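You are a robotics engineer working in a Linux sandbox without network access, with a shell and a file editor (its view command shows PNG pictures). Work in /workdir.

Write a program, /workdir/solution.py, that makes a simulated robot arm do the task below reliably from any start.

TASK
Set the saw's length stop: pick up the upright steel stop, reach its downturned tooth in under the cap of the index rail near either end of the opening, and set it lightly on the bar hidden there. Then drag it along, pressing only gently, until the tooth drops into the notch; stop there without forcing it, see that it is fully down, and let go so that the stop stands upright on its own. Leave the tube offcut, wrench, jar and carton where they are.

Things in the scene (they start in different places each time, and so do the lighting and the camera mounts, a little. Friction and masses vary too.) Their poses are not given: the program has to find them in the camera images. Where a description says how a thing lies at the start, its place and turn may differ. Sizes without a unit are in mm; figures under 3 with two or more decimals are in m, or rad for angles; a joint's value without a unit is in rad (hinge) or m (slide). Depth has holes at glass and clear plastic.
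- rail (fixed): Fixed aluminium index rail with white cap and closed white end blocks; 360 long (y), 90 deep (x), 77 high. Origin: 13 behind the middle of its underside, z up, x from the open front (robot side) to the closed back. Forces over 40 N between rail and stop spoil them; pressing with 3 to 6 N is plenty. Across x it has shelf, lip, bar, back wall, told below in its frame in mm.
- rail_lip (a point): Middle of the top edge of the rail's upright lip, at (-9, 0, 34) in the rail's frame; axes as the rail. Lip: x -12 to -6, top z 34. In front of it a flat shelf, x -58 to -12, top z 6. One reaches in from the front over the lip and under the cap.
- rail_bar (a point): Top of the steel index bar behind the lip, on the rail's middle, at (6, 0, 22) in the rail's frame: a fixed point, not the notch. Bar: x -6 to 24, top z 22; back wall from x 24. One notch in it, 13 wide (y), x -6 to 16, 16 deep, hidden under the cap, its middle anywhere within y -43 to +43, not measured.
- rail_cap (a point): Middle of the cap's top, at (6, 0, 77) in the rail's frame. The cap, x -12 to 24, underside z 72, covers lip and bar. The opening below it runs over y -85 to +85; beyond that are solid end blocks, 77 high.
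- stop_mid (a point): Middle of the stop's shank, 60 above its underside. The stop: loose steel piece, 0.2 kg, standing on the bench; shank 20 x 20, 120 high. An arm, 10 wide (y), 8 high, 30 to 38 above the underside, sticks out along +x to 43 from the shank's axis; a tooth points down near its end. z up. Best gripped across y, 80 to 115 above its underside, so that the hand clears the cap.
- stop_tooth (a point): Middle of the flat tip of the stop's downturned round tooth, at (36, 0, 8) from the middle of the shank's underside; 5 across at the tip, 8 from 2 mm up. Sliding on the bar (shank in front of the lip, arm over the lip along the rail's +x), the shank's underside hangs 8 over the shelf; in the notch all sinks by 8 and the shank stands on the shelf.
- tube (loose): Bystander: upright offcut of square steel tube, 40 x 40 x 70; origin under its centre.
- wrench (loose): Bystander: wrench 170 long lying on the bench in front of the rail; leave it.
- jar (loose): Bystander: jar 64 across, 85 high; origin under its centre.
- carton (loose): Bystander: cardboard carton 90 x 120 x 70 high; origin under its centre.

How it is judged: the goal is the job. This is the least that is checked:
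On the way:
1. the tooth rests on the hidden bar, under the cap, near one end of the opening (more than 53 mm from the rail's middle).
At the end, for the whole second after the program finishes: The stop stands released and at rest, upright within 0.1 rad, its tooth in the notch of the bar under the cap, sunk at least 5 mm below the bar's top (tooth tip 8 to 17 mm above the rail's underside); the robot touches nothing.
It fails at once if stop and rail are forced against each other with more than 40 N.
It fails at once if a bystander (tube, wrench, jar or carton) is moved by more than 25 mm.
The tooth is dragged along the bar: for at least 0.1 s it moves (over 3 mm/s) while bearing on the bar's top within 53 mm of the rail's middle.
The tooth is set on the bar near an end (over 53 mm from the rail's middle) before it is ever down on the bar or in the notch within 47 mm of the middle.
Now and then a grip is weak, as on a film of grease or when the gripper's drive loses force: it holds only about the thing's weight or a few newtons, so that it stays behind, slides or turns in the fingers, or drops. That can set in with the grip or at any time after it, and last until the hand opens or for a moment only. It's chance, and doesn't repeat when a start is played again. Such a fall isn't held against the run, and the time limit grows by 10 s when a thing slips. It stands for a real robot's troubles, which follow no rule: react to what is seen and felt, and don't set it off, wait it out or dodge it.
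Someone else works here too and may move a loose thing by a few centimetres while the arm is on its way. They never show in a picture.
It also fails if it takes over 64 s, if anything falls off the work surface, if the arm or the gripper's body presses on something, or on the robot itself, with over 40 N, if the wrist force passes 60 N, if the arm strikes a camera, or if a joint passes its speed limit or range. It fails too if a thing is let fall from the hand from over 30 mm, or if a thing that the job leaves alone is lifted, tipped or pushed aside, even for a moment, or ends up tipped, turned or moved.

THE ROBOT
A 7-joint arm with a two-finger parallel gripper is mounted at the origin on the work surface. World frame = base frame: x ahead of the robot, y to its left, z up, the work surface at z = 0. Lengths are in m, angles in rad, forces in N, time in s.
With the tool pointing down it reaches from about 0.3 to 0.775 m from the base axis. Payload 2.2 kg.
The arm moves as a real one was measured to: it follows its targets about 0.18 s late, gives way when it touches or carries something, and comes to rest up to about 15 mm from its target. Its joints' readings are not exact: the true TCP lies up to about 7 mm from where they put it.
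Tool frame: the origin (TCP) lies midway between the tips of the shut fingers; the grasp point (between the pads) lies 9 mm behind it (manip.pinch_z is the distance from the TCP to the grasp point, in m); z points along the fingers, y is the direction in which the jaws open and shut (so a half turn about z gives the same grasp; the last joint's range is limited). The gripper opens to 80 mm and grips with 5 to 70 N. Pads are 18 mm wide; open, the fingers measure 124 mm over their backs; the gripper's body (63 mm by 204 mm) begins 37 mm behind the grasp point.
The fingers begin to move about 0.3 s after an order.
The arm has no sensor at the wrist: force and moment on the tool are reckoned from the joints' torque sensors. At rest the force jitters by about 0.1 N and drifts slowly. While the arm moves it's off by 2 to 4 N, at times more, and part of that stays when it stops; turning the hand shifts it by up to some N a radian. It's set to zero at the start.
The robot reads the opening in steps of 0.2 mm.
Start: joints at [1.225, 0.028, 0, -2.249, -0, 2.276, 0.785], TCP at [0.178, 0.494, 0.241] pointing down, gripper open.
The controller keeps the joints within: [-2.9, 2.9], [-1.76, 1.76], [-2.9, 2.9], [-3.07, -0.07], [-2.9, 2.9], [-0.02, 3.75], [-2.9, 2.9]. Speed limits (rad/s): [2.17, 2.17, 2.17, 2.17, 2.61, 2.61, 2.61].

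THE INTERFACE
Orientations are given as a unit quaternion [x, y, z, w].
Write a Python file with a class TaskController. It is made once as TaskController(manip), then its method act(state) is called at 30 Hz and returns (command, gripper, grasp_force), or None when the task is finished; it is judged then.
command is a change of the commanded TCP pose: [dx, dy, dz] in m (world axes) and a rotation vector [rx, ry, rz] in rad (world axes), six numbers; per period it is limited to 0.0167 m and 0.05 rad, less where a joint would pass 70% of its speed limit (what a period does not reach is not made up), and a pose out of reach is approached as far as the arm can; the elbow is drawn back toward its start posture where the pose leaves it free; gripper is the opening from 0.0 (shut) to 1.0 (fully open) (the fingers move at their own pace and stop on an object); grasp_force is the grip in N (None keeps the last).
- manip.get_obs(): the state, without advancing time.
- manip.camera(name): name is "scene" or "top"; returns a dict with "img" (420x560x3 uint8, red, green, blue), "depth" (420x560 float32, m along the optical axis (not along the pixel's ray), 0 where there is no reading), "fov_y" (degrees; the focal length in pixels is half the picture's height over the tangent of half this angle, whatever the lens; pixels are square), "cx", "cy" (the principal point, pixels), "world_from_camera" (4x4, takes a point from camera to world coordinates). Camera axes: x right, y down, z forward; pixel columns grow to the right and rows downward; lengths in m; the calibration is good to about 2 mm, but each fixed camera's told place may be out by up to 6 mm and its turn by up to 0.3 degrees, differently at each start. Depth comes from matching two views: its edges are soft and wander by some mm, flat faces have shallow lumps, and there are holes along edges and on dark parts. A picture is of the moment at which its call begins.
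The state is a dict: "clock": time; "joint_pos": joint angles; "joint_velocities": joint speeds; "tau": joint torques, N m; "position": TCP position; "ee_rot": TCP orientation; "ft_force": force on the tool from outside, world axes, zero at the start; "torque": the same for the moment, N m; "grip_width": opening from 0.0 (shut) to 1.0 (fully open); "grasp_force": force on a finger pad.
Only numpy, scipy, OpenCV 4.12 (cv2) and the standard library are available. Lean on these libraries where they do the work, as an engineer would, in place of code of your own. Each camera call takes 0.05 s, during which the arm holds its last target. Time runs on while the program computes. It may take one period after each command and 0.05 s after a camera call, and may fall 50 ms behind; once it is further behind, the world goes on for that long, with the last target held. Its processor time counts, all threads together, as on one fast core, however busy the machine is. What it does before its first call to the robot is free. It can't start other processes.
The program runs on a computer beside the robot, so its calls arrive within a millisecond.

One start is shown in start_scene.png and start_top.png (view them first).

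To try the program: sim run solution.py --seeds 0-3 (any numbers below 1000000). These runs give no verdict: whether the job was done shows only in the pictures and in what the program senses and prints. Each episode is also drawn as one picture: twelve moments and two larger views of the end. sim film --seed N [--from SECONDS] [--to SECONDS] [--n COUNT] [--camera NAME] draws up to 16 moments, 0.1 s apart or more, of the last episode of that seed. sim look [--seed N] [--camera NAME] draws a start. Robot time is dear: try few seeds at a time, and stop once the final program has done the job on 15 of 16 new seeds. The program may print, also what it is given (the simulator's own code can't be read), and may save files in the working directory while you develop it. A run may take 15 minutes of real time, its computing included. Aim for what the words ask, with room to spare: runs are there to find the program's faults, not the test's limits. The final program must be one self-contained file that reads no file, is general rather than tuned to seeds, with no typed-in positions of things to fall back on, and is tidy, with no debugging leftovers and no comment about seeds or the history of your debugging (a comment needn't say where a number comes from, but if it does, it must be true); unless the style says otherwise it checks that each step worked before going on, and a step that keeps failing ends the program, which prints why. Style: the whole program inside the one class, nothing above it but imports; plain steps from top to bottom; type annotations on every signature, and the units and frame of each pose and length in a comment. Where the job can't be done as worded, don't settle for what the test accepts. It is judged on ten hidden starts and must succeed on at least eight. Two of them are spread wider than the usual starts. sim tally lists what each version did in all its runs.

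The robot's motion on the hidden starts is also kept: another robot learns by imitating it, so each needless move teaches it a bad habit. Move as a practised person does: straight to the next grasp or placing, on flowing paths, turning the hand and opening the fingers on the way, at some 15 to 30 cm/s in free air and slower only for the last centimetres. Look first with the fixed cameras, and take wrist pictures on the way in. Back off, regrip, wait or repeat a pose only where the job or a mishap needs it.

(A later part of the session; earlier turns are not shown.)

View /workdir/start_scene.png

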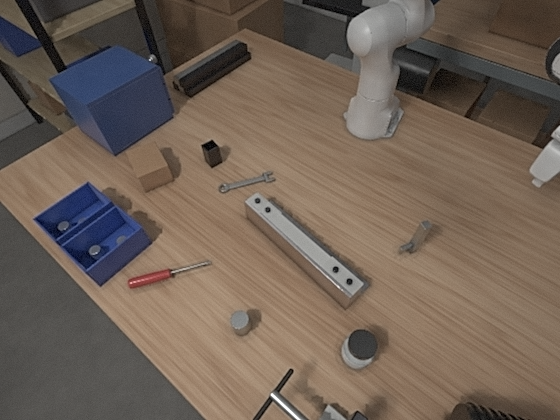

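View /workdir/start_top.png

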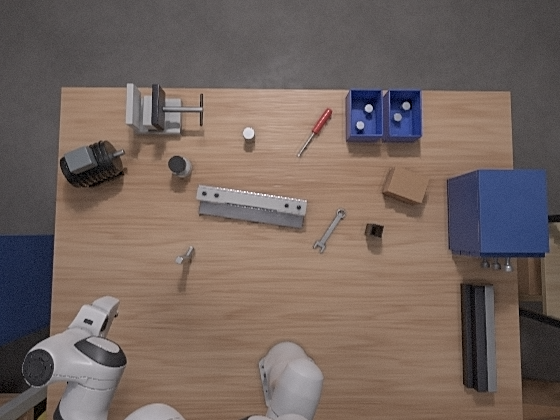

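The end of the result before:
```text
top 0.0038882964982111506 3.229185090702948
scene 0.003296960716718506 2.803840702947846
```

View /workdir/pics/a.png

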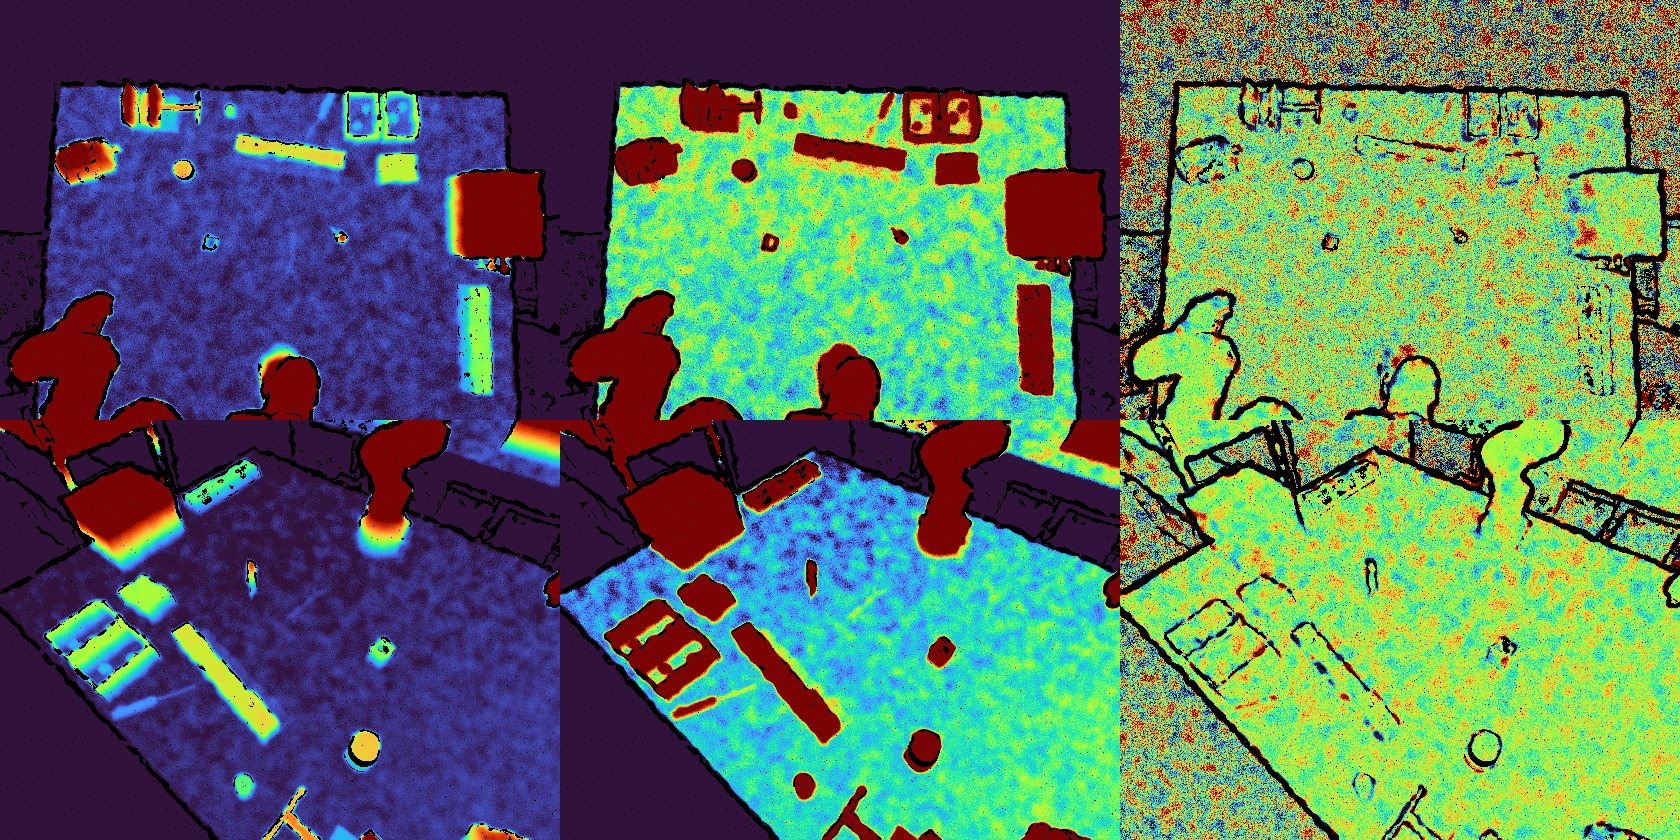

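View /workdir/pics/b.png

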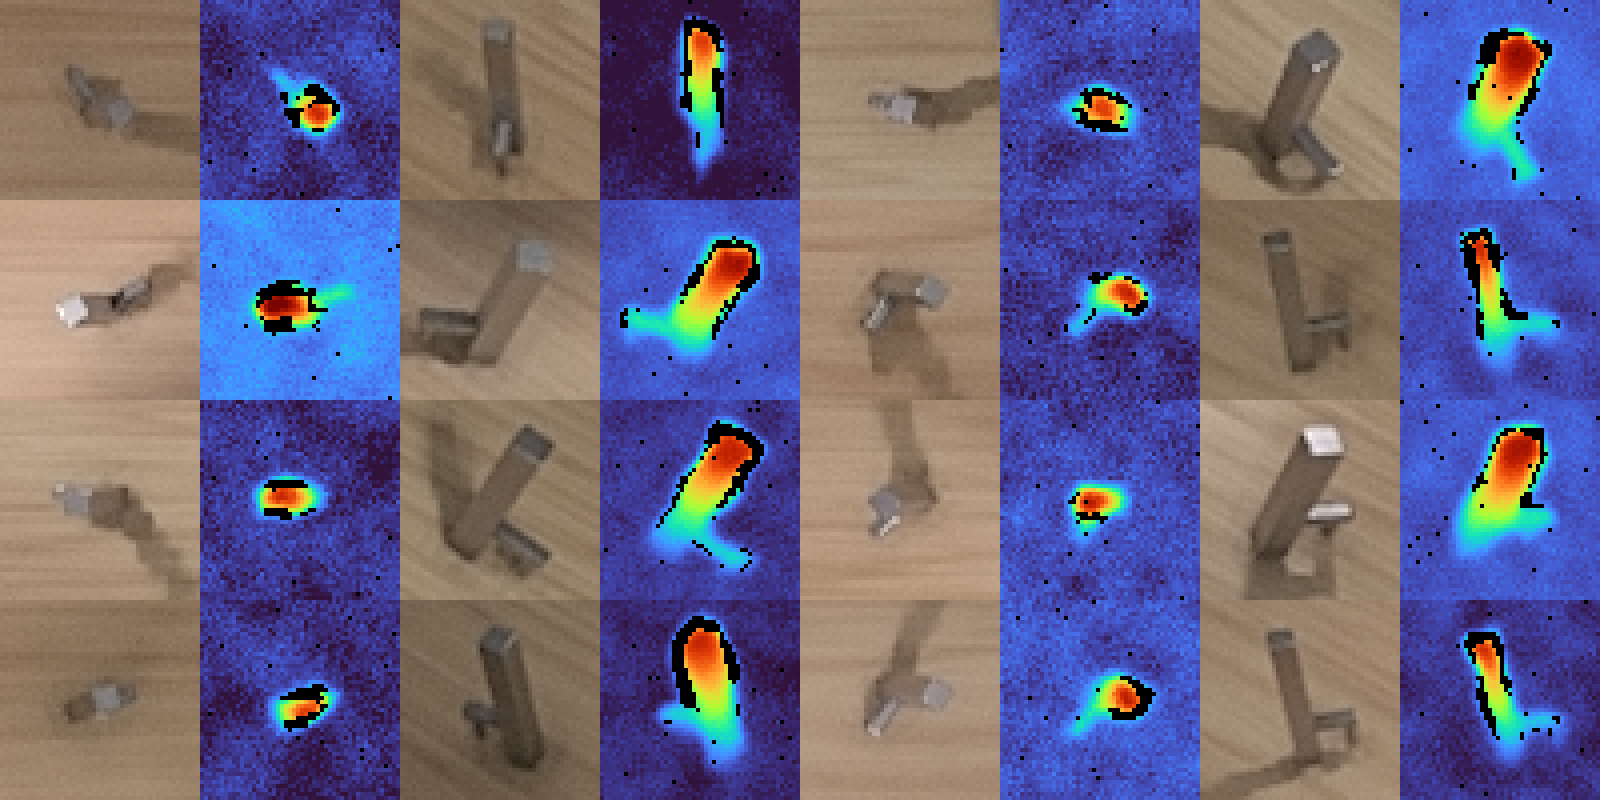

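```bash
cd /workdir; cat > dev/v2.py <<'E'
import sys; sys.path.insert(0,'dev')
from util import *
rows=[]
for k in range(8):
    d=load(k); r=[]
    for n in ('top','scene'):
        c=dict(d[n][0]); D=np.array([x['depth'] for x in d[n]]); c['depth']=np.where((D>0).all(0),D.mean(0),0)
        W=cloud(c); m=np.abs(W[...,2])<0.03
        C=c['world_from_camera'][:3,3]
        for it,t in enumerate((0.012,0.008,0.006,0.006)):
            P=W[m]; A=np.c_[P[:,:2]-C[:2],np.ones(len(P))]; s=np.linalg.lstsq(A,P[:,2],rcond=None)[0]
            res=W[...,2]-((W[...,:2]-C[:2])@s[:2]+s[2]); m=np.abs(res)<t
        print(k,n,np.round(np.degrees(s[:2]),2),round(s[2]*1e3,1),round(res[m].std()*1e3,2))
        g=cv2.GaussianBlur(np.where(m,res,0),(0,0),8)/(cv2.GaussianBlur(m*1.0,(0,0),8)+1e-6)
        r.append(cv2.resize(hcol(np.where(m,g,np.nan),-0.004,0.004),None,fx=.7,fy=.7))
    rows.append(np.hstack(r))
cv2.imwrite('pics/a.png',np.hstack([np.vstack(rows[:4]),np.vstack(rows[4:])]))
rows=[]
for k,(a,b) in enumerate([((290,158),(232,262)),((300,168),(220,240)),((278,166),(262,265)),((252,168),(262,286))]):
    d=load(k); r=[]
    for n,(u,v) in (('top',a),('scene',b)):
        c=d[n][0]; s=np.s_[v-(35 if n=='top' else 65):v+(35 if n=='top' else 65),u-85:u+85]
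        r.append(cv2.resize(c['img'][s][...,::-1],None,fx=4,fy=4,interpolation=cv2.INTER_CUBIC))
    rows.append(np.vstack(r))
cv2.imwrite('pics/b.png',np.vstack([np.hstack(rows[:2]),np.hstack(rows[2:])]))
E
python3 dev/v2.py
```

View /workdir/pics/a.png

View /workdir/pics/b.png

```text
0 top [0.21 0.02] -2.7 2.36
0 scene [0.03 0.32] -4.3 1.84
1 top [-0.01  0.06] 13.6 2.22
1 scene [-0.27  0.22] 0.8 1.78
2 top [-0.03 -0.2 ] -2.6 2.36
2 scene [ 0.07 -0.1 ] -2.0 1.77
3 top [-0.07  0.3 ] -2.9 2.32
3 scene [0.05 0.17] -3.5 1.73
4 top [0.   0.03] -0.9 2.29
4 scene [-0.16 -0.1 ] 4.4 1.74
5 top [ 0.22 -0.06] -1.9 2.27
5 scene [-0.19  0.07] -0.2 1.71
6 top [-0.09 -0.01] 0.9 2.3
6 scene [-0.15  0.08] 2.4 1.76
7 top [ 0.07 -0.26] 1.1 2.25
7 scene [0.11 0.  ] -2.2 1.75
```

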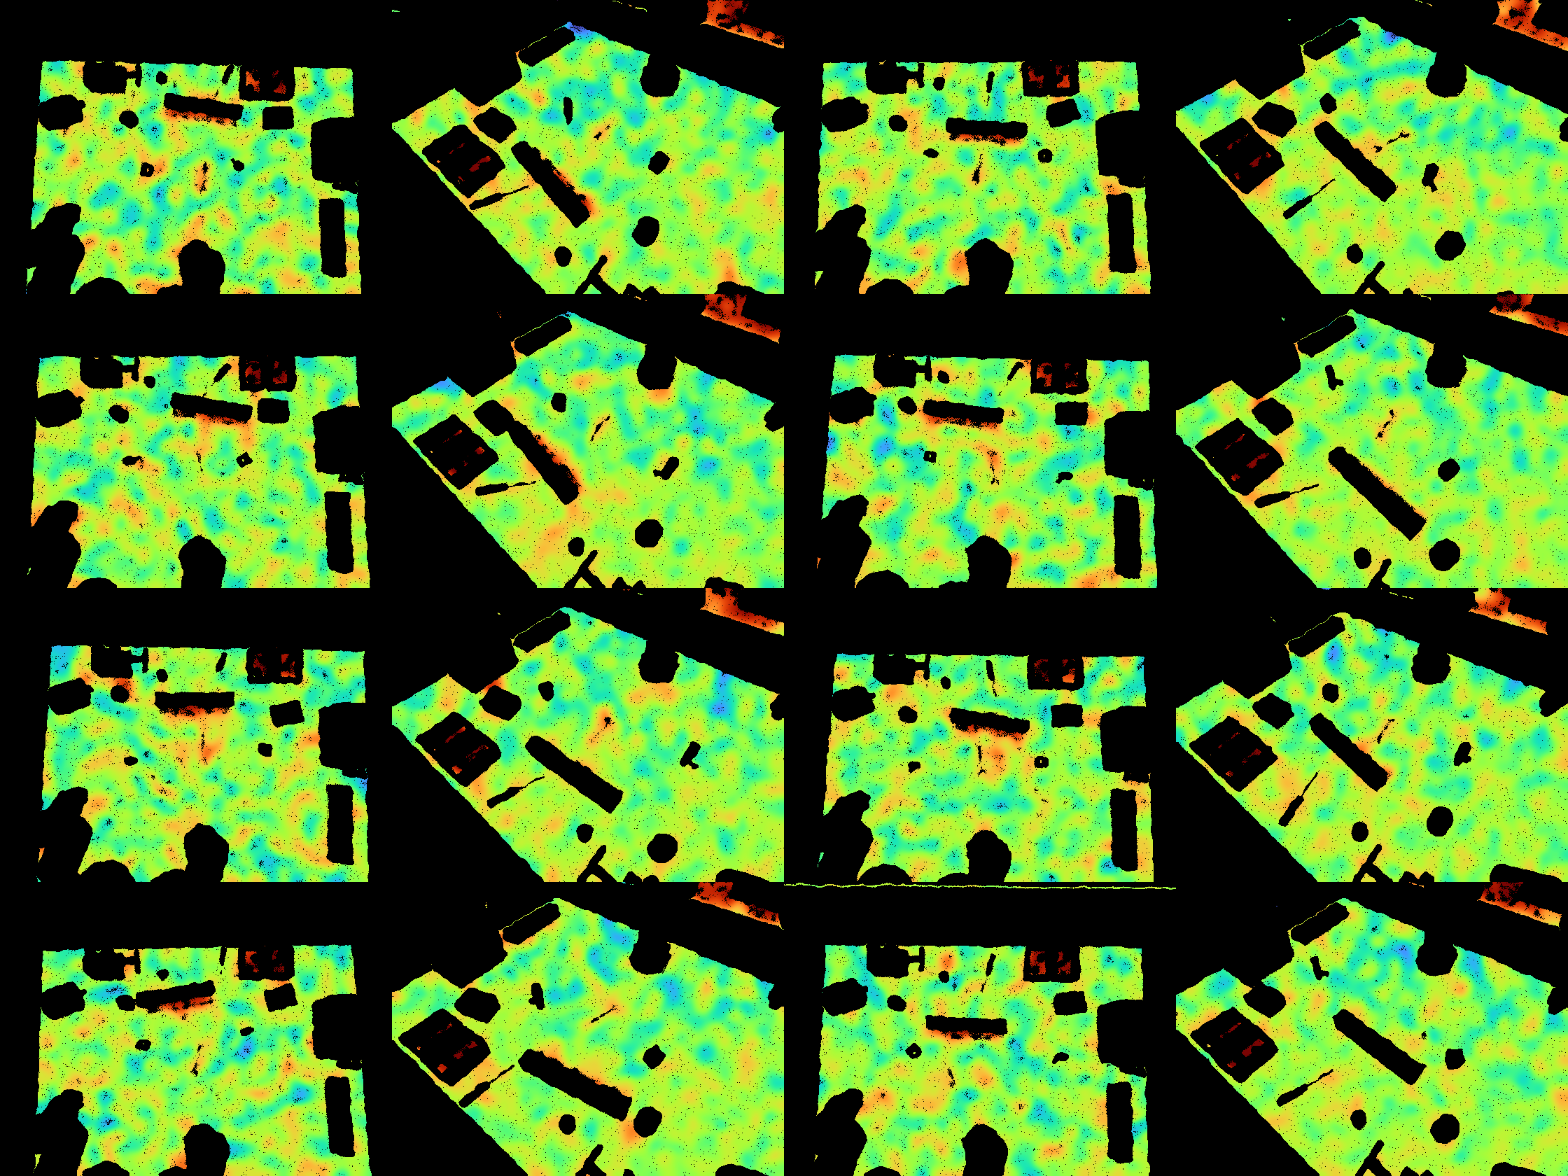

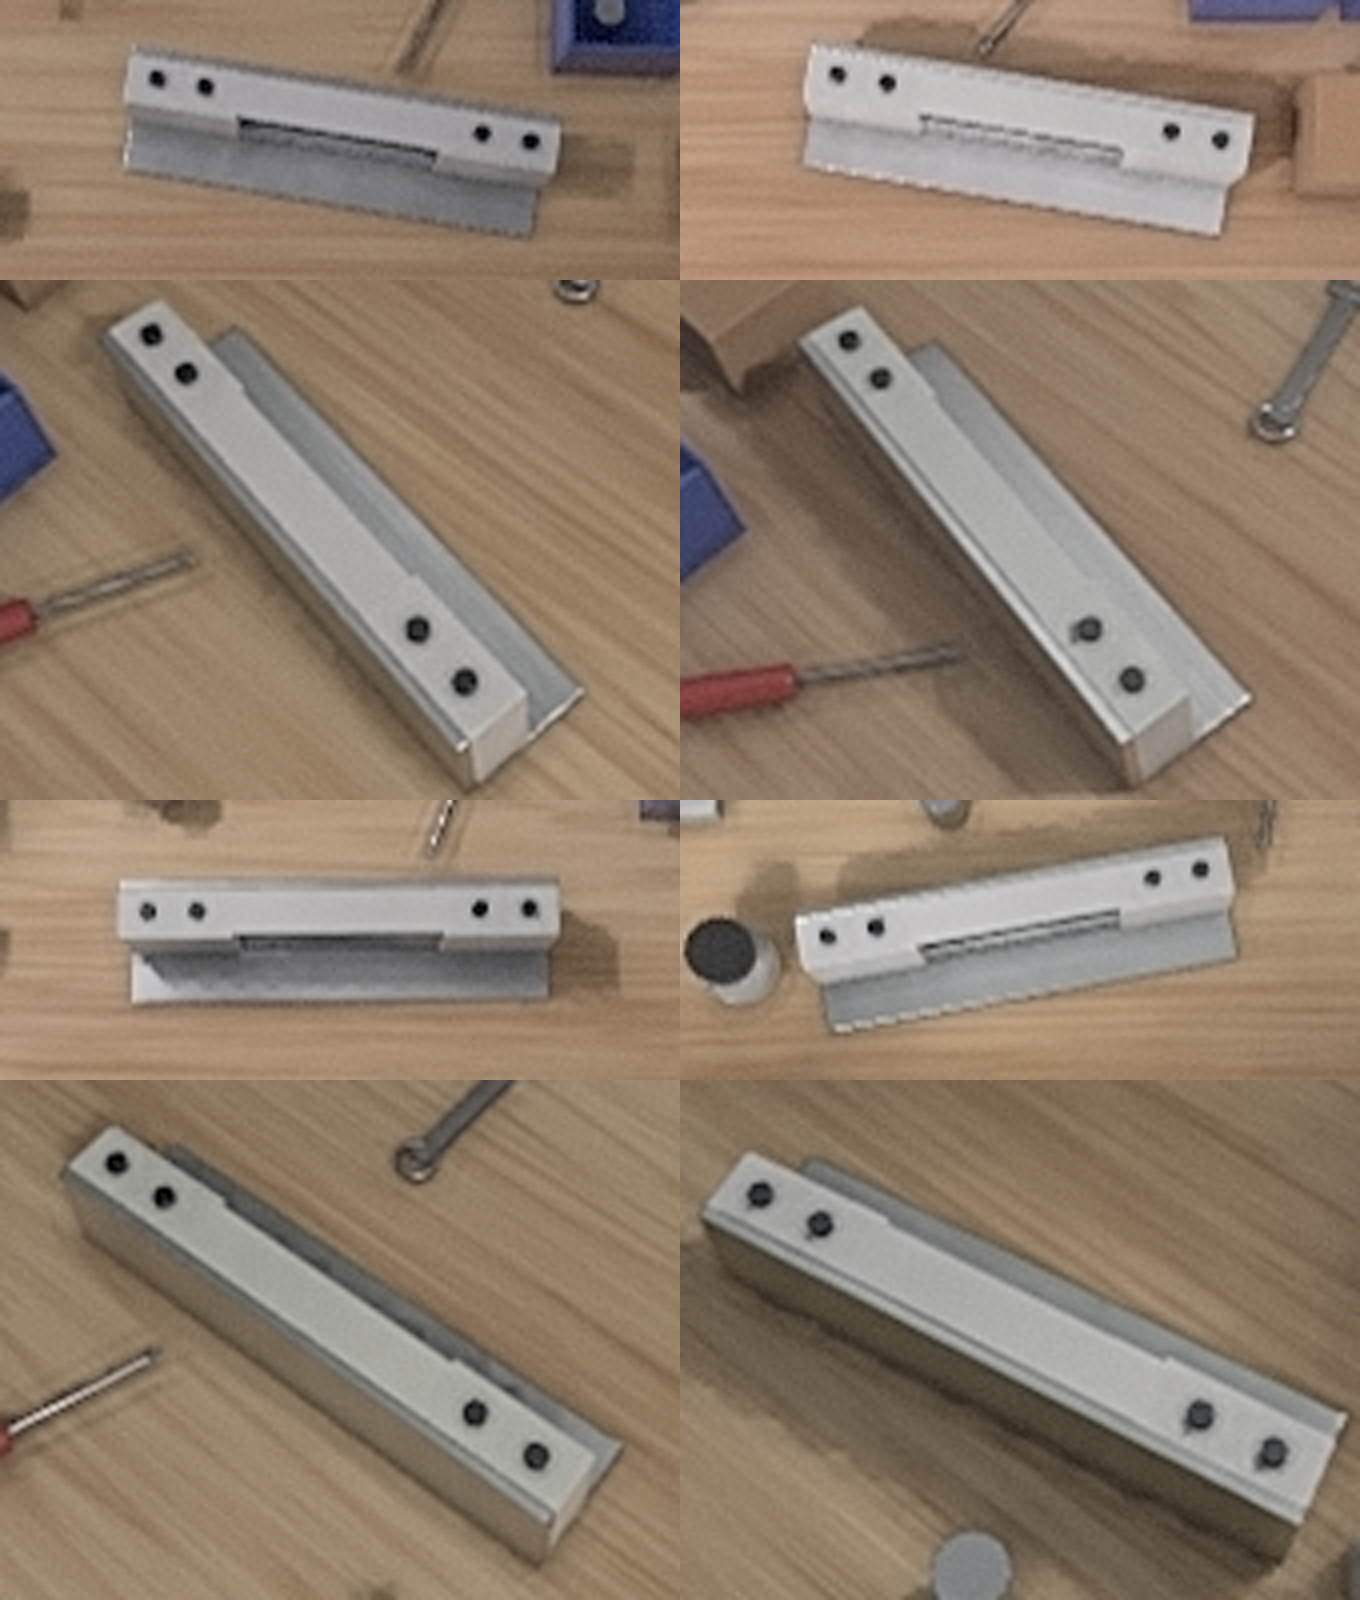

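```bash
cd /workdir; cat >> dev/util.py <<'E'
from scipy.spatial.transform import Rotation as R
from scipy import ndimage as ndi
def merged(cs):
    c=dict(cs[0]); D=np.array([x['depth'] for x in cs]); n=(D>0).sum(0)
    c['depth']=np.where(n*2>len(cs),D.sum(0)/np.maximum(n,1),0); c['img']=np.mean([x['img'] for x in cs],0).astype(np.float32); return c
def level(c,share=1.0):
    c=dict(c); W=cloud(c); m=np.abs(W[...,2])<0.03; T=c['world_from_camera'].copy(); C=T[:3,3]
    for t in (0.012,0.008,0.006,0.006):
        P=W[m]; A=np.c_[P[:,:2]-C[:2],np.ones(len(P))]; s=np.linalg.lstsq(A,P[:,2],rcond=None)[0]
        res=W[...,2]-((W[...,:2]-C[:2])@s[:2]+s[2]); m=np.abs(res)<t
    T[:3,:3]=R.from_rotvec([-s[1],s[0],0]).as_matrix()@T[:3,:3]
    T[2,3]-=s[2]*(1-share)
    c['depth']=c['depth']*T[2,3]/(T[2,3]-s[2]*share); c['world_from_camera']=T; c['off']=s[2]
    return c
def hit(c,uv,z):
    T=c['world_from_camera']; f=210/np.tan(np.radians(c['fov_y'])/2); uv=np.atleast_2d(uv)
    r=np.c_[(uv[:,0]-c['cx'])/f,(uv[:,1]-c['cy'])/f,np.ones(len(uv))]@T[:3,:3].T
    return T[:3,3]+r*((z-T[2,3])/r[:,2:])
E
cat > dev/v3.py <<'E'
import sys; sys.path.insert(0,'dev')
from util import *
acc={}
for k in range(8):
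    d=load(k)
    for n in ('top','scene'):
        c=level(merged(d[n])); W=cloud(c); z=W[...,2]
        m=(np.abs(z-0.077)<0.012)&(c['img'].std(-1)<8)&(c['img'].mean(-1)>70)
        lab,N=ndi.label(ndi.binary_fill_holes(m)); best=None
        for i in range(1,N+1):
            s=lab==i
            if s.sum()<300: continue
            P=W[s][:,:2]; P=P[~np.isnan(P[:,0])].astype(np.float32); r=cv2.minAreaRect(P*1000); e=abs(max(r[1])-360)+abs(min(r[1])-50)
            if best is None or e<best[0]: best=(e,s,r)
        g=c['img'].mean(-1); bg=cv2.morphologyEx(g,cv2.MORPH_CLOSE,np.ones((9,9))); dk=(bg-g)/bg
        s=ndi.binary_fill_holes(ndi.binary_closing(best[1],iterations=4))
        lab,N=ndi.label((dk>0.45)&s); pts=[]
        for i in range(1,N+1):
            mm=ndi.binary_dilation(lab==i,iterations=1)
            if (lab==i).sum()<5 or (lab==i).sum()>60: continue
            pts.append(ndi.center_of_mass(np.clip(dk-0.2,0,0.35)*mm)[::-1])
        P=hit(c,np.array(pts),0.080); P=P[np.argsort(P[:,1])]
        if len(P)!=4: print(k,n,'n',len(P)); continue
        mid=P.mean(0); ay=P[3]+P[2]-P[1]-P[0]; ay/=np.linalg.norm(ay); ax=np.array([ay[1],-ay[0],0])
        print(k,n,'off %.1f'%(c['off']*1e3),np.round(mid[:2]*1e3,1),'yaw %.2f'%np.degrees(np.arctan2(ax[1],ax[0])),np.round((P-mid)@ay*1e3,1),np.round((P-mid)@ax*1e3,1),'ztop %.1f'%(1e3*np.nanmedian(z[ndi.binary_erosion(best[1],iterations=3)])))
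        for zz in (0.077,0.006):
            X,Y=np.meshgrid(np.arange(60,-100,-.25)/1e3,np.arange(200,-200,-.25)/1e3,indexing='ij')
            Q=mid*[1,1,0]+X[...,None]*ax+Y[...,None]*ay+[0,0,zz]; uv=proj(c,Q).astype(np.float32)
            acc.setdefault((n,zz),[]).append(cv2.remap(c['img'],uv[...,0],uv[...,1],cv2.INTER_CUBIC))
ims=[]
for key,v in acc.items():
    im=np.mean(v,0); sat=(im[...,0]-im[...,2])/im.mean(-1); g=im.mean(-1)
    xs=np.arange(60,-100,-.25)
    print(key)
    for nm,a in (('sat',sat),('g',g)):
      for yy in (np.s_[600:1000],np.s_[240:280],np.s_[1320:1360]):
        p=np.abs(np.gradient(ndi.gaussian_filter1d(a[:,yy].mean(1),2))); pk=[i for i in range(1,len(p)-1) if p[i]>p[i-1] and p[i]>p[i+1] and p[i]>0.3*p.max()]
        print('  ',nm,yy,xs[pk])
    ims.append(im[...,::-1])
cv2.imwrite('pics/a.png',cv2.resize(np.vstack(ims),None,fx=.6,fy=.6))
E
python3 dev/v3.py
```

View /workdir/pics/a.png

```text
0 top off -2.7 [707.3 -19.6] yaw -8.47 [-155.6 -115.2  115.5  155.3] [-0.  0.  0. -0.] ztop 77.4
0 scene off -4.3 [702.9 -17.8] yaw -8.46 [-154.4 -114.3  114.5  154.2] [ 0.1 -0.1 -0.   0. ] ztop 77.1
1 top off 13.6 [673.8 -61.4] yaw -10.20 [-155.  -115.3  114.9  155.4] [-0.1  0.1 -0.   0. ] ztop 77.4
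1 scene off 0.8 [666.2 -66.7] yaw -10.25 [-155.6 -115.6  115.2  155.9] [ 0.  -0.   0.4 -0.4] ztop 77.5
2 top off -2.6 [661.5  53.5] yaw 1.69 [-155.5 -115.2  115.4  155.3] [-0.1  0.1 -0.   0. ] ztop 78.3
2 scene off -2.0 [660.   56.3] yaw 1.84 [-154.6 -114.6  114.7  154.6] [-0.2  0.2 -0.2  0.2] ztop 77.2
3 top off -2.9 [680.1 113.3] yaw 9.24 [-154.3 -114.7  114.3  154.6] [ 0.  -0.   0.3 -0.3] ztop 76.5
3 scene off -3.5 [685.7 110.1] yaw 9.15 [-153.9 -114.3  114.2  154. ] [ 0.1 -0.1 -0.3  0.3] ztop 76.9
4 top off -0.9 [590.7 -16.4] yaw -4.70 [-154.8 -114.3  114.4  154.7] [ 0.2 -0.2  0.1 -0.1] ztop 78.0
4 scene off 4.4 [595.6 -15.9] yaw -4.24 [-155.  -114.8  114.9  154.9] [ 0.  -0.  -0.1  0.1] ztop 77.4
5 top off -1.9 [641.1 117.7] yaw -5.48 [-155.  -114.4  114.7  154.7] [-0.2  0.2  0.1 -0.1] ztop 78.0
5 scene off -0.2 [646.6 119.5] yaw -5.83 [-154.9 -114.8  114.8  154.9] [-0.   0.   0.1 -0.1] ztop 77.0
6 top off 0.9 [586.4  -9.5] yaw -8.87 [-154.5 -115.1  114.9  154.8] [-0.5  0.5 -0.2  0.2] ztop 77.6
6 scene off 2.4 [587.9 -10.6] yaw -8.45 [-155.5 -115.6  115.6  155.6] [-0.2  0.2  0.1 -0.1] ztop 77.4
7 top off 1.1 [533.4  76.8] yaw -2.47 [-154.9 -115.7  115.3  155.3] [ 0.  -0.   0.1 -0.1] ztop 78.6
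7 scene off -2.2 [538.  74.] yaw -2.46 [-155.3 -115.4  115.4  155.3] [ 0.1 -0.1  0.2 -0.2] ztop 77.6
('top', 0.077)
   sat slice(600, 1000, None) [ 27.5  -74.75]
   sat slice(240, 280, None) [ 28.25 -74.5 ]
   sat slice(1320, 1360, None) [ 27.25 -73.75 -76.  ]
   g slice(600, 1000, None) [ 25.75 -19.   -24.   -73.  ]
   g slice(240, 280, None) [ 31.5   26.25  22.75  18.5  -22.   -31.5  -71.5 ]
   g slice(1320, 1360, None) [ 25.75 -22.25 -73.25]
('top', 0.006)
   sat slice(600, 1000, None) [ 43.5  -65.75]
   sat slice(240, 280, None) [ 43.25 -66.5 ]
   sat slice(1320, 1360, None) [ 45. -66.]
   g slice(600, 1000, None) [ 40.25  -3.25 -14.25 -21.5  -64.5  -70.  ]
   g slice(240, 280, None) [ 40.5   20.75  -8.5  -20.25 -26.75 -64.75 -70.25]
   g slice(1320, 1360, None) [ 38.75  34.25  -7.25 -19.75 -64.75 -69.5 ]
('scene', 0.077)
   sat slice(600, 1000, None) [ 26.75 -35.   -43.5 ]
   sat slice(240, 280, None) [ 26.75 -36.   -44.75]
   sat slice(1320, 1360, None) [ 26.5 -22.5]
   g slice(600, 1000, None) [ 25.5  20.5  16.5 -18. ]
   g slice(240, 280, None) [25.5]
   g slice(1320, 1360, None) [ 25.25  20.75  16.75 -21.5 ]
('scene', 0.006)
   sat slice(600, 1000, None) [ 28.25  24.    13.75   3.5  -64.5 ]
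   sat slice(240, 280, None) [ 28.5   24.25  14.     3.25 -65.25]
   sat slice(1320, 1360, None) [ 29.25  24.    14.     4.   -63.75 -72.5 ]
   g slice(600, 1000, None) [ 28.5   23.75  13.5    2.    -7.5  -44.75 -63.25 -68.5 ]
   g slice(240, 280, None) [ 13.5    2.25 -35.25 -58.5  -64.   -68.75]
   g slice(1320, 1360, None) [ 29.5   23.5   13.5    8.     2.75  -7.75 -49.   -62.5  -67.75]
[ WARN:0@3.493] global loadsave.cpp:1063 imwrite_ Unsupported depth image for selected encoder is fallbacked to CV_8U.
```

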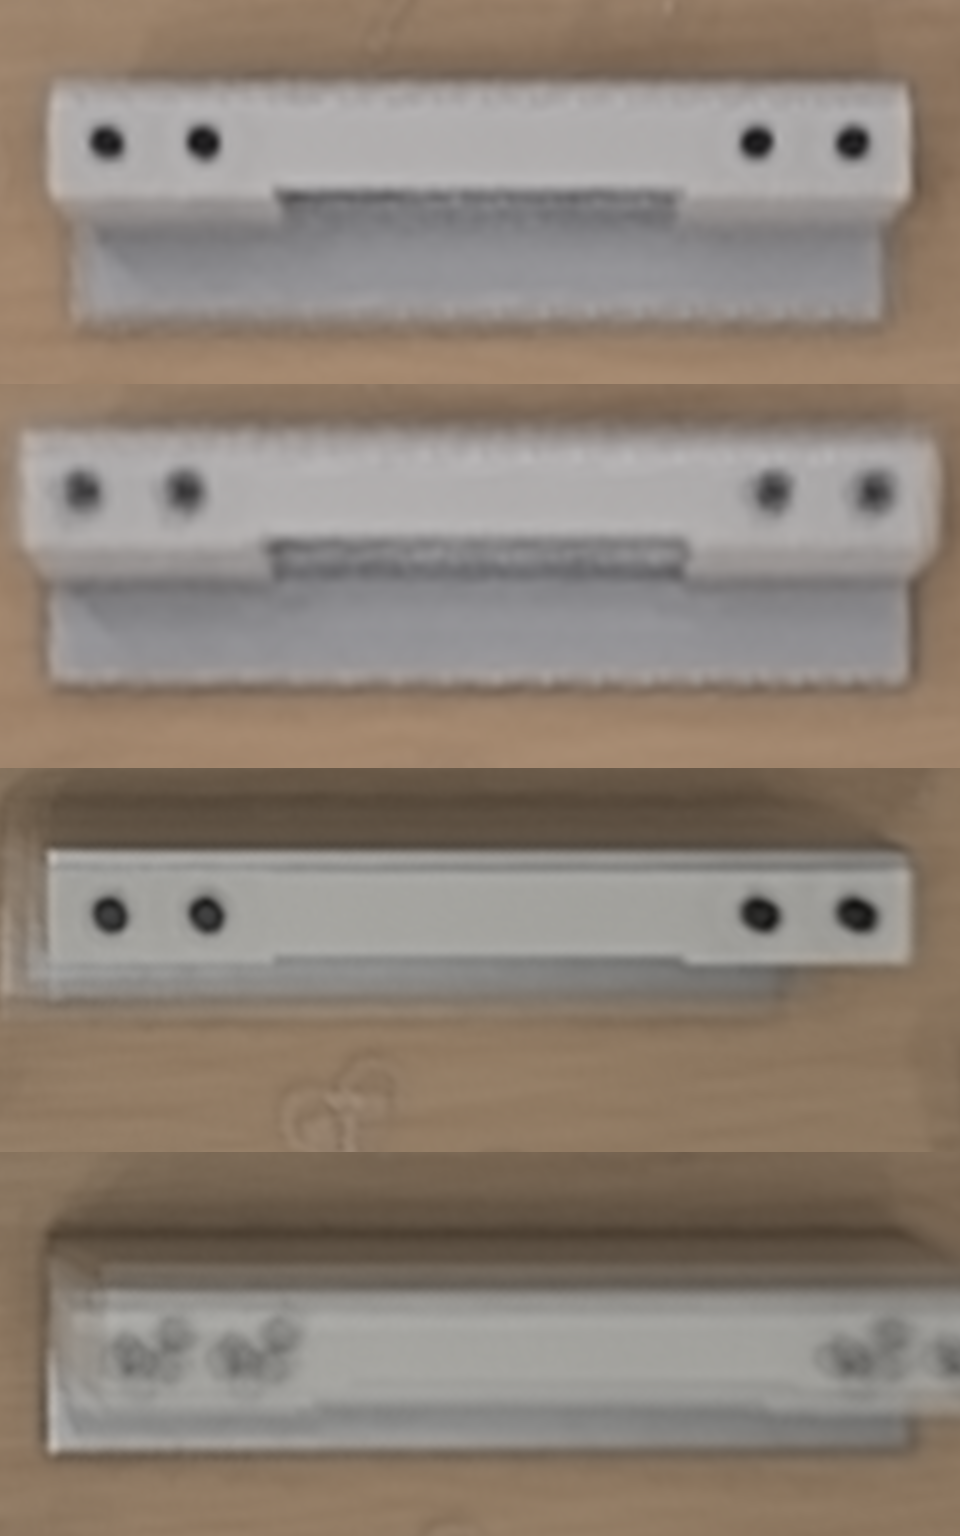

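```bash
cd /workdir; cat > dev/percept.py <<'E'
import numpy as np, cv2
from scipy import ndimage as ndi
from scipy.spatial.transform import Rotation as R
from scipy.optimize import least_squares
from util import *
STOP=np.array([[[-10,-10,0],[10,10,120]],[[10,-5,30],[43,5,38]],[[32.5,-3.5,8],[39.5,3.5,30]]])/1e3
def pose(x,y,z,yaw):
    T=np.eye(4); T[:3,:3]=R.from_rotvec([0,0,yaw]).as_matrix(); T[:3,3]=x,y,z; return T
def screws(c):
    W=cloud(c); z=W[...,2]
    g=c['img'].mean(-1); bg=cv2.morphologyEx(g,cv2.MORPH_CLOSE,np.ones((9,9))); dk=(bg-g)/bg
    zs=cv2.medianBlur(np.nan_to_num(z).astype(np.float32),5)
    lab,N=ndi.label(dk>0.45); pts=[]
    for i,s in enumerate(ndi.find_objects(lab)):
        a=(lab[s]==i+1).sum()
        if a<5 or a>60: continue
        s=tuple(slice(max(t.start-1,0),t.stop+1) for t in s)
        mm=ndi.binary_dilation(lab[s]==i+1)
        if abs(np.nanmedian(z[s])-0.078)>0.012: continue
        v,u=ndi.center_of_mass(np.clip(dk[s]-0.2,0,0.35)*mm); pts.append((u+s[1].start,v+s[0].start))
    P=hit(c,np.array(pts),0.08); best=None
    for i in range(len(P)):
        for j in range(len(P)):
            if P[j,1]>P[i,1] and abs(np.linalg.norm(P[j]-P[i])-0.31)<0.008:
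                Q=P[i]+np.outer([0,40/310,270/310,1],P[j]-P[i]); D=np.linalg.norm(Q[:,None]-P,axis=-1); e=D.min(1).max()
                if best is None or e<best[0]: best=(e,D.argmin(1))
    return np.array(pts)[best[1]]
def calib(d):
    V={}; RP={}
    for n in ('top','scene'):
        c=level(merged(d[n])); uv=screws(c); P=hit(c,uv,0.08); Y=np.array([-.155,-.115,.115,.155])
        s=np.linalg.norm(Y@P/(Y@Y)); T=c['world_from_camera']; h=0.08+(T[2,3]-0.08)/s
        c['depth']=c['depth']*h/T[2,3]; T[2,3]=h
        P=hit(c,uv,0.08); ay=Y@P; yaw=np.arctan2(-ay[0],ay[1]); m=P.mean(0)
        RP[n]=np.array([m[0]-0.006*np.cos(yaw),m[1]-0.006*np.sin(yaw),0,yaw]); V[n]=c
    rail=pose(*((RP['top']+RP['scene'])/2))
    for n in V: V[n]['world_from_camera']=rail@np.linalg.inv(pose(*RP[n]))@V[n]['world_from_camera']
    return V,rail
def rays(c,win,ss=1):
    u0,v0,u1,v1=win; f=210/np.tan(np.radians(c['fov_y'])/2)
    u,v=np.meshgrid((np.arange((u1-u0)*ss)+.5)/ss-.5+u0,(np.arange((v1-v0)*ss)+.5)/ss-.5+v0)
    return np.stack([(u-c['cx'])/f,(v-c['cy'])/f,np.ones_like(u)],-1)@c['world_from_camera'][:3,:3].T
def cast(c,r,T,boxes,bg):
    o=(c['world_from_camera'][:3,3]-T[:3,3])@T[:3,:3]; inv=1/(r@T[:3,:3]); d=bg.copy()
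    for lo,hi in boxes:
        a=(lo-o)*inv; b=(hi-o)*inv; n=np.minimum(a,b).max(-1); f=np.maximum(a,b).min(-1)
        d=np.where((n<f)&(n<d),n,d)
    return d
def window(c,p,h):
    u,v=np.round(proj(c,p)).astype(int); return (u-h,v-h,u+h,v+h)
def crop(a,w): return a[w[1]:w[3],w[0]:w[2]]
def draw(c,T,w,k=6,boxes=STOP):
    im=cv2.resize(np.clip(crop(c['img'],w)[...,::-1]*1.3,0,255).astype(np.uint8),None,fx=k,fy=k,interpolation=cv2.INTER_CUBIC)
    for lo,hi in boxes:
        C=np.array([[(lo,hi)[(i>>a)&1][a] for a in range(3)] for i in range(8)]); uv=(proj(c,C@T[:3,:3].T+T[:3,3])-w[:2]+.5)*k-.5
        for i in range(8):
            for a in range(3):
                if not (i>>a)&1: cv2.line(im,tuple((uv[i]*16).astype(int)),tuple((uv[i|1<<a]*16).astype(int)),(0,255,0),1,cv2.LINE_AA,4)
    return im
E
cat > dev/v4.py <<'E'
import sys; sys.path.insert(0,'dev')
from percept import *
sc=[(251,143),(399,239),(429,225),(206,152),(365,241),(219,105),(413,226),(197,111)]
rows=[]
for k in range(8):
    V,rail=calib(load(k)); p=hit(V['scene'],sc[k],0.12)[0]
    S={}
    for n,c in V.items():
        w=window(c,[p[0],p[1],0.06],28); r=rays(c,w,2); S[n]=(c,w,r,-c['world_from_camera'][2,3]/r[...,2],crop(c['depth'],w))
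    def model(x,n):
        c,w,r,bg,D=S[n]; B=STOP+np.array([[-1,-1,-1],[1,1,1]])*x[4]*1e-3
        d=cast(c,r,pose(x[0]/1e3,x[1]/1e3,0,x[2]/30),B,bg); d=cv2.GaussianBlur(d,(0,0),abs(x[3])*0.5+.01); return cv2.resize(d,None,fx=.5,fy=.5,interpolation=cv2.INTER_AREA)
    def res(x,ns): return np.concatenate([((model(x,n)-S[n][4])*(S[n][4]>0)).ravel() for n in ns])*1e3
    def fit(x,ns,its=12):
        x=np.array(x,float)
        for _ in range(its):
            r=res(x,ns); J=np.array([(res(x+e,ns)-res(x-e,ns))/2 for e in np.eye(5)*.7]).T/.7; w=1/(1+(r/10)**2)
            x-=np.linalg.solve(J.T@(J*w[:,None])+np.eye(5)*10,J.T@(w*r))
        return x,np.sqrt(np.mean(res(x,ns)**2))
    ys=np.arange(0,6.28,.26); y0=ys[np.argmin([np.log1p((res([p[0]*1e3,p[1]*1e3,y*30,5,0],list(S))/6)**2).sum() for y in ys])]
    x0=[p[0]*1e3,p[1]*1e3,y0*30,5,0]; r=[]
    for ns in (['top'],['scene']):
        x,e=fit(x0,ns); print(k,ns,np.round(x[:2],1),'yaw %.1f sig %.2f grow %.1f rms %.1f'%(np.degrees(x[2]/30),x[3]/4,x[4],e))
        n=ns[0]; c,w,_,bg,D=S[n]; r+=[draw(c,pose(x[0]/1e3,x[1]/1e3,0,x[2]/30),w,4),cv2.resize(hcol(np.where(D>0,model(x,n)-D,np.nan),-.03,.03),None,fx=4,fy=4,interpolation=0)]
    rows.append(np.hstack(r))
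cv2.imwrite('pics/b.png',np.hstack([np.vstack(rows[:4]),np.vstack(rows[4:])]))
E
python3 dev/v4.py
```

View /workdir/pics/b.png

```text
0 ['top'] [ 421.2 -184.7] yaw 31.6 sig 1.44 grow -0.3 rms 2.9
0 ['scene'] [ 424.  -179.5] yaw 34.8 sig 1.29 grow -0.7 rms 3.7
1 ['top'] [423.9 308.4] yaw 292.6 sig 1.46 grow 0.4 rms 2.9
1 ['scene'] [422.3 309.1] yaw 303.3 sig 1.49 grow -0.3 rms 3.8
2 ['top'] [366.7 337. ] yaw 84.8 sig 1.50 grow 0.3 rms 2.9
2 ['scene'] [366.2 337.3] yaw 80.8 sig 1.40 grow 0.2 rms 3.0
3 ['top'] [ 494.7 -212.6] yaw 291.2 sig 1.54 grow -0.0 rms 2.8
3 ['scene'] [ 497.7 -211. ] yaw 287.3 sig 1.36 grow 0.4 rms 2.9
4 ['top'] [475.5 233.4] yaw 77.1 sig 1.82 grow 1.1 rms 2.8
4 ['scene'] [477.9 231.6] yaw 72.2 sig 1.37 grow 0.1 rms 2.3
5 ['top'] [ 359.5 -349.1] yaw 150.2 sig 1.45 grow -0.9 rms 2.8
5 ['scene'] [ 364.2 -345.4] yaw 149.3 sig 1.31 grow -0.3 rms 3.8
6 ['top'] [372.9 331.4] yaw 134.3 sig 1.36 grow -0.6 rms 2.5
6 ['scene'] [373.9 334.7] yaw 131.3 sig 1.33 grow -0.2 rms 2.6
7 ['top'] [ 396.2 -357.5] yaw 144.1 sig 1.54 grow -0.8 rms 2.7
7 ['scene'] [ 401.7 -355. ] yaw 147.2 sig 1.38 grow -0.4 rms 3.3
/workdir/dev/percept.py:19: RuntimeWarning: All-NaN slice encountered
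  if abs(np.nanmedian(z[s])-0.078)>0.012: continue
```

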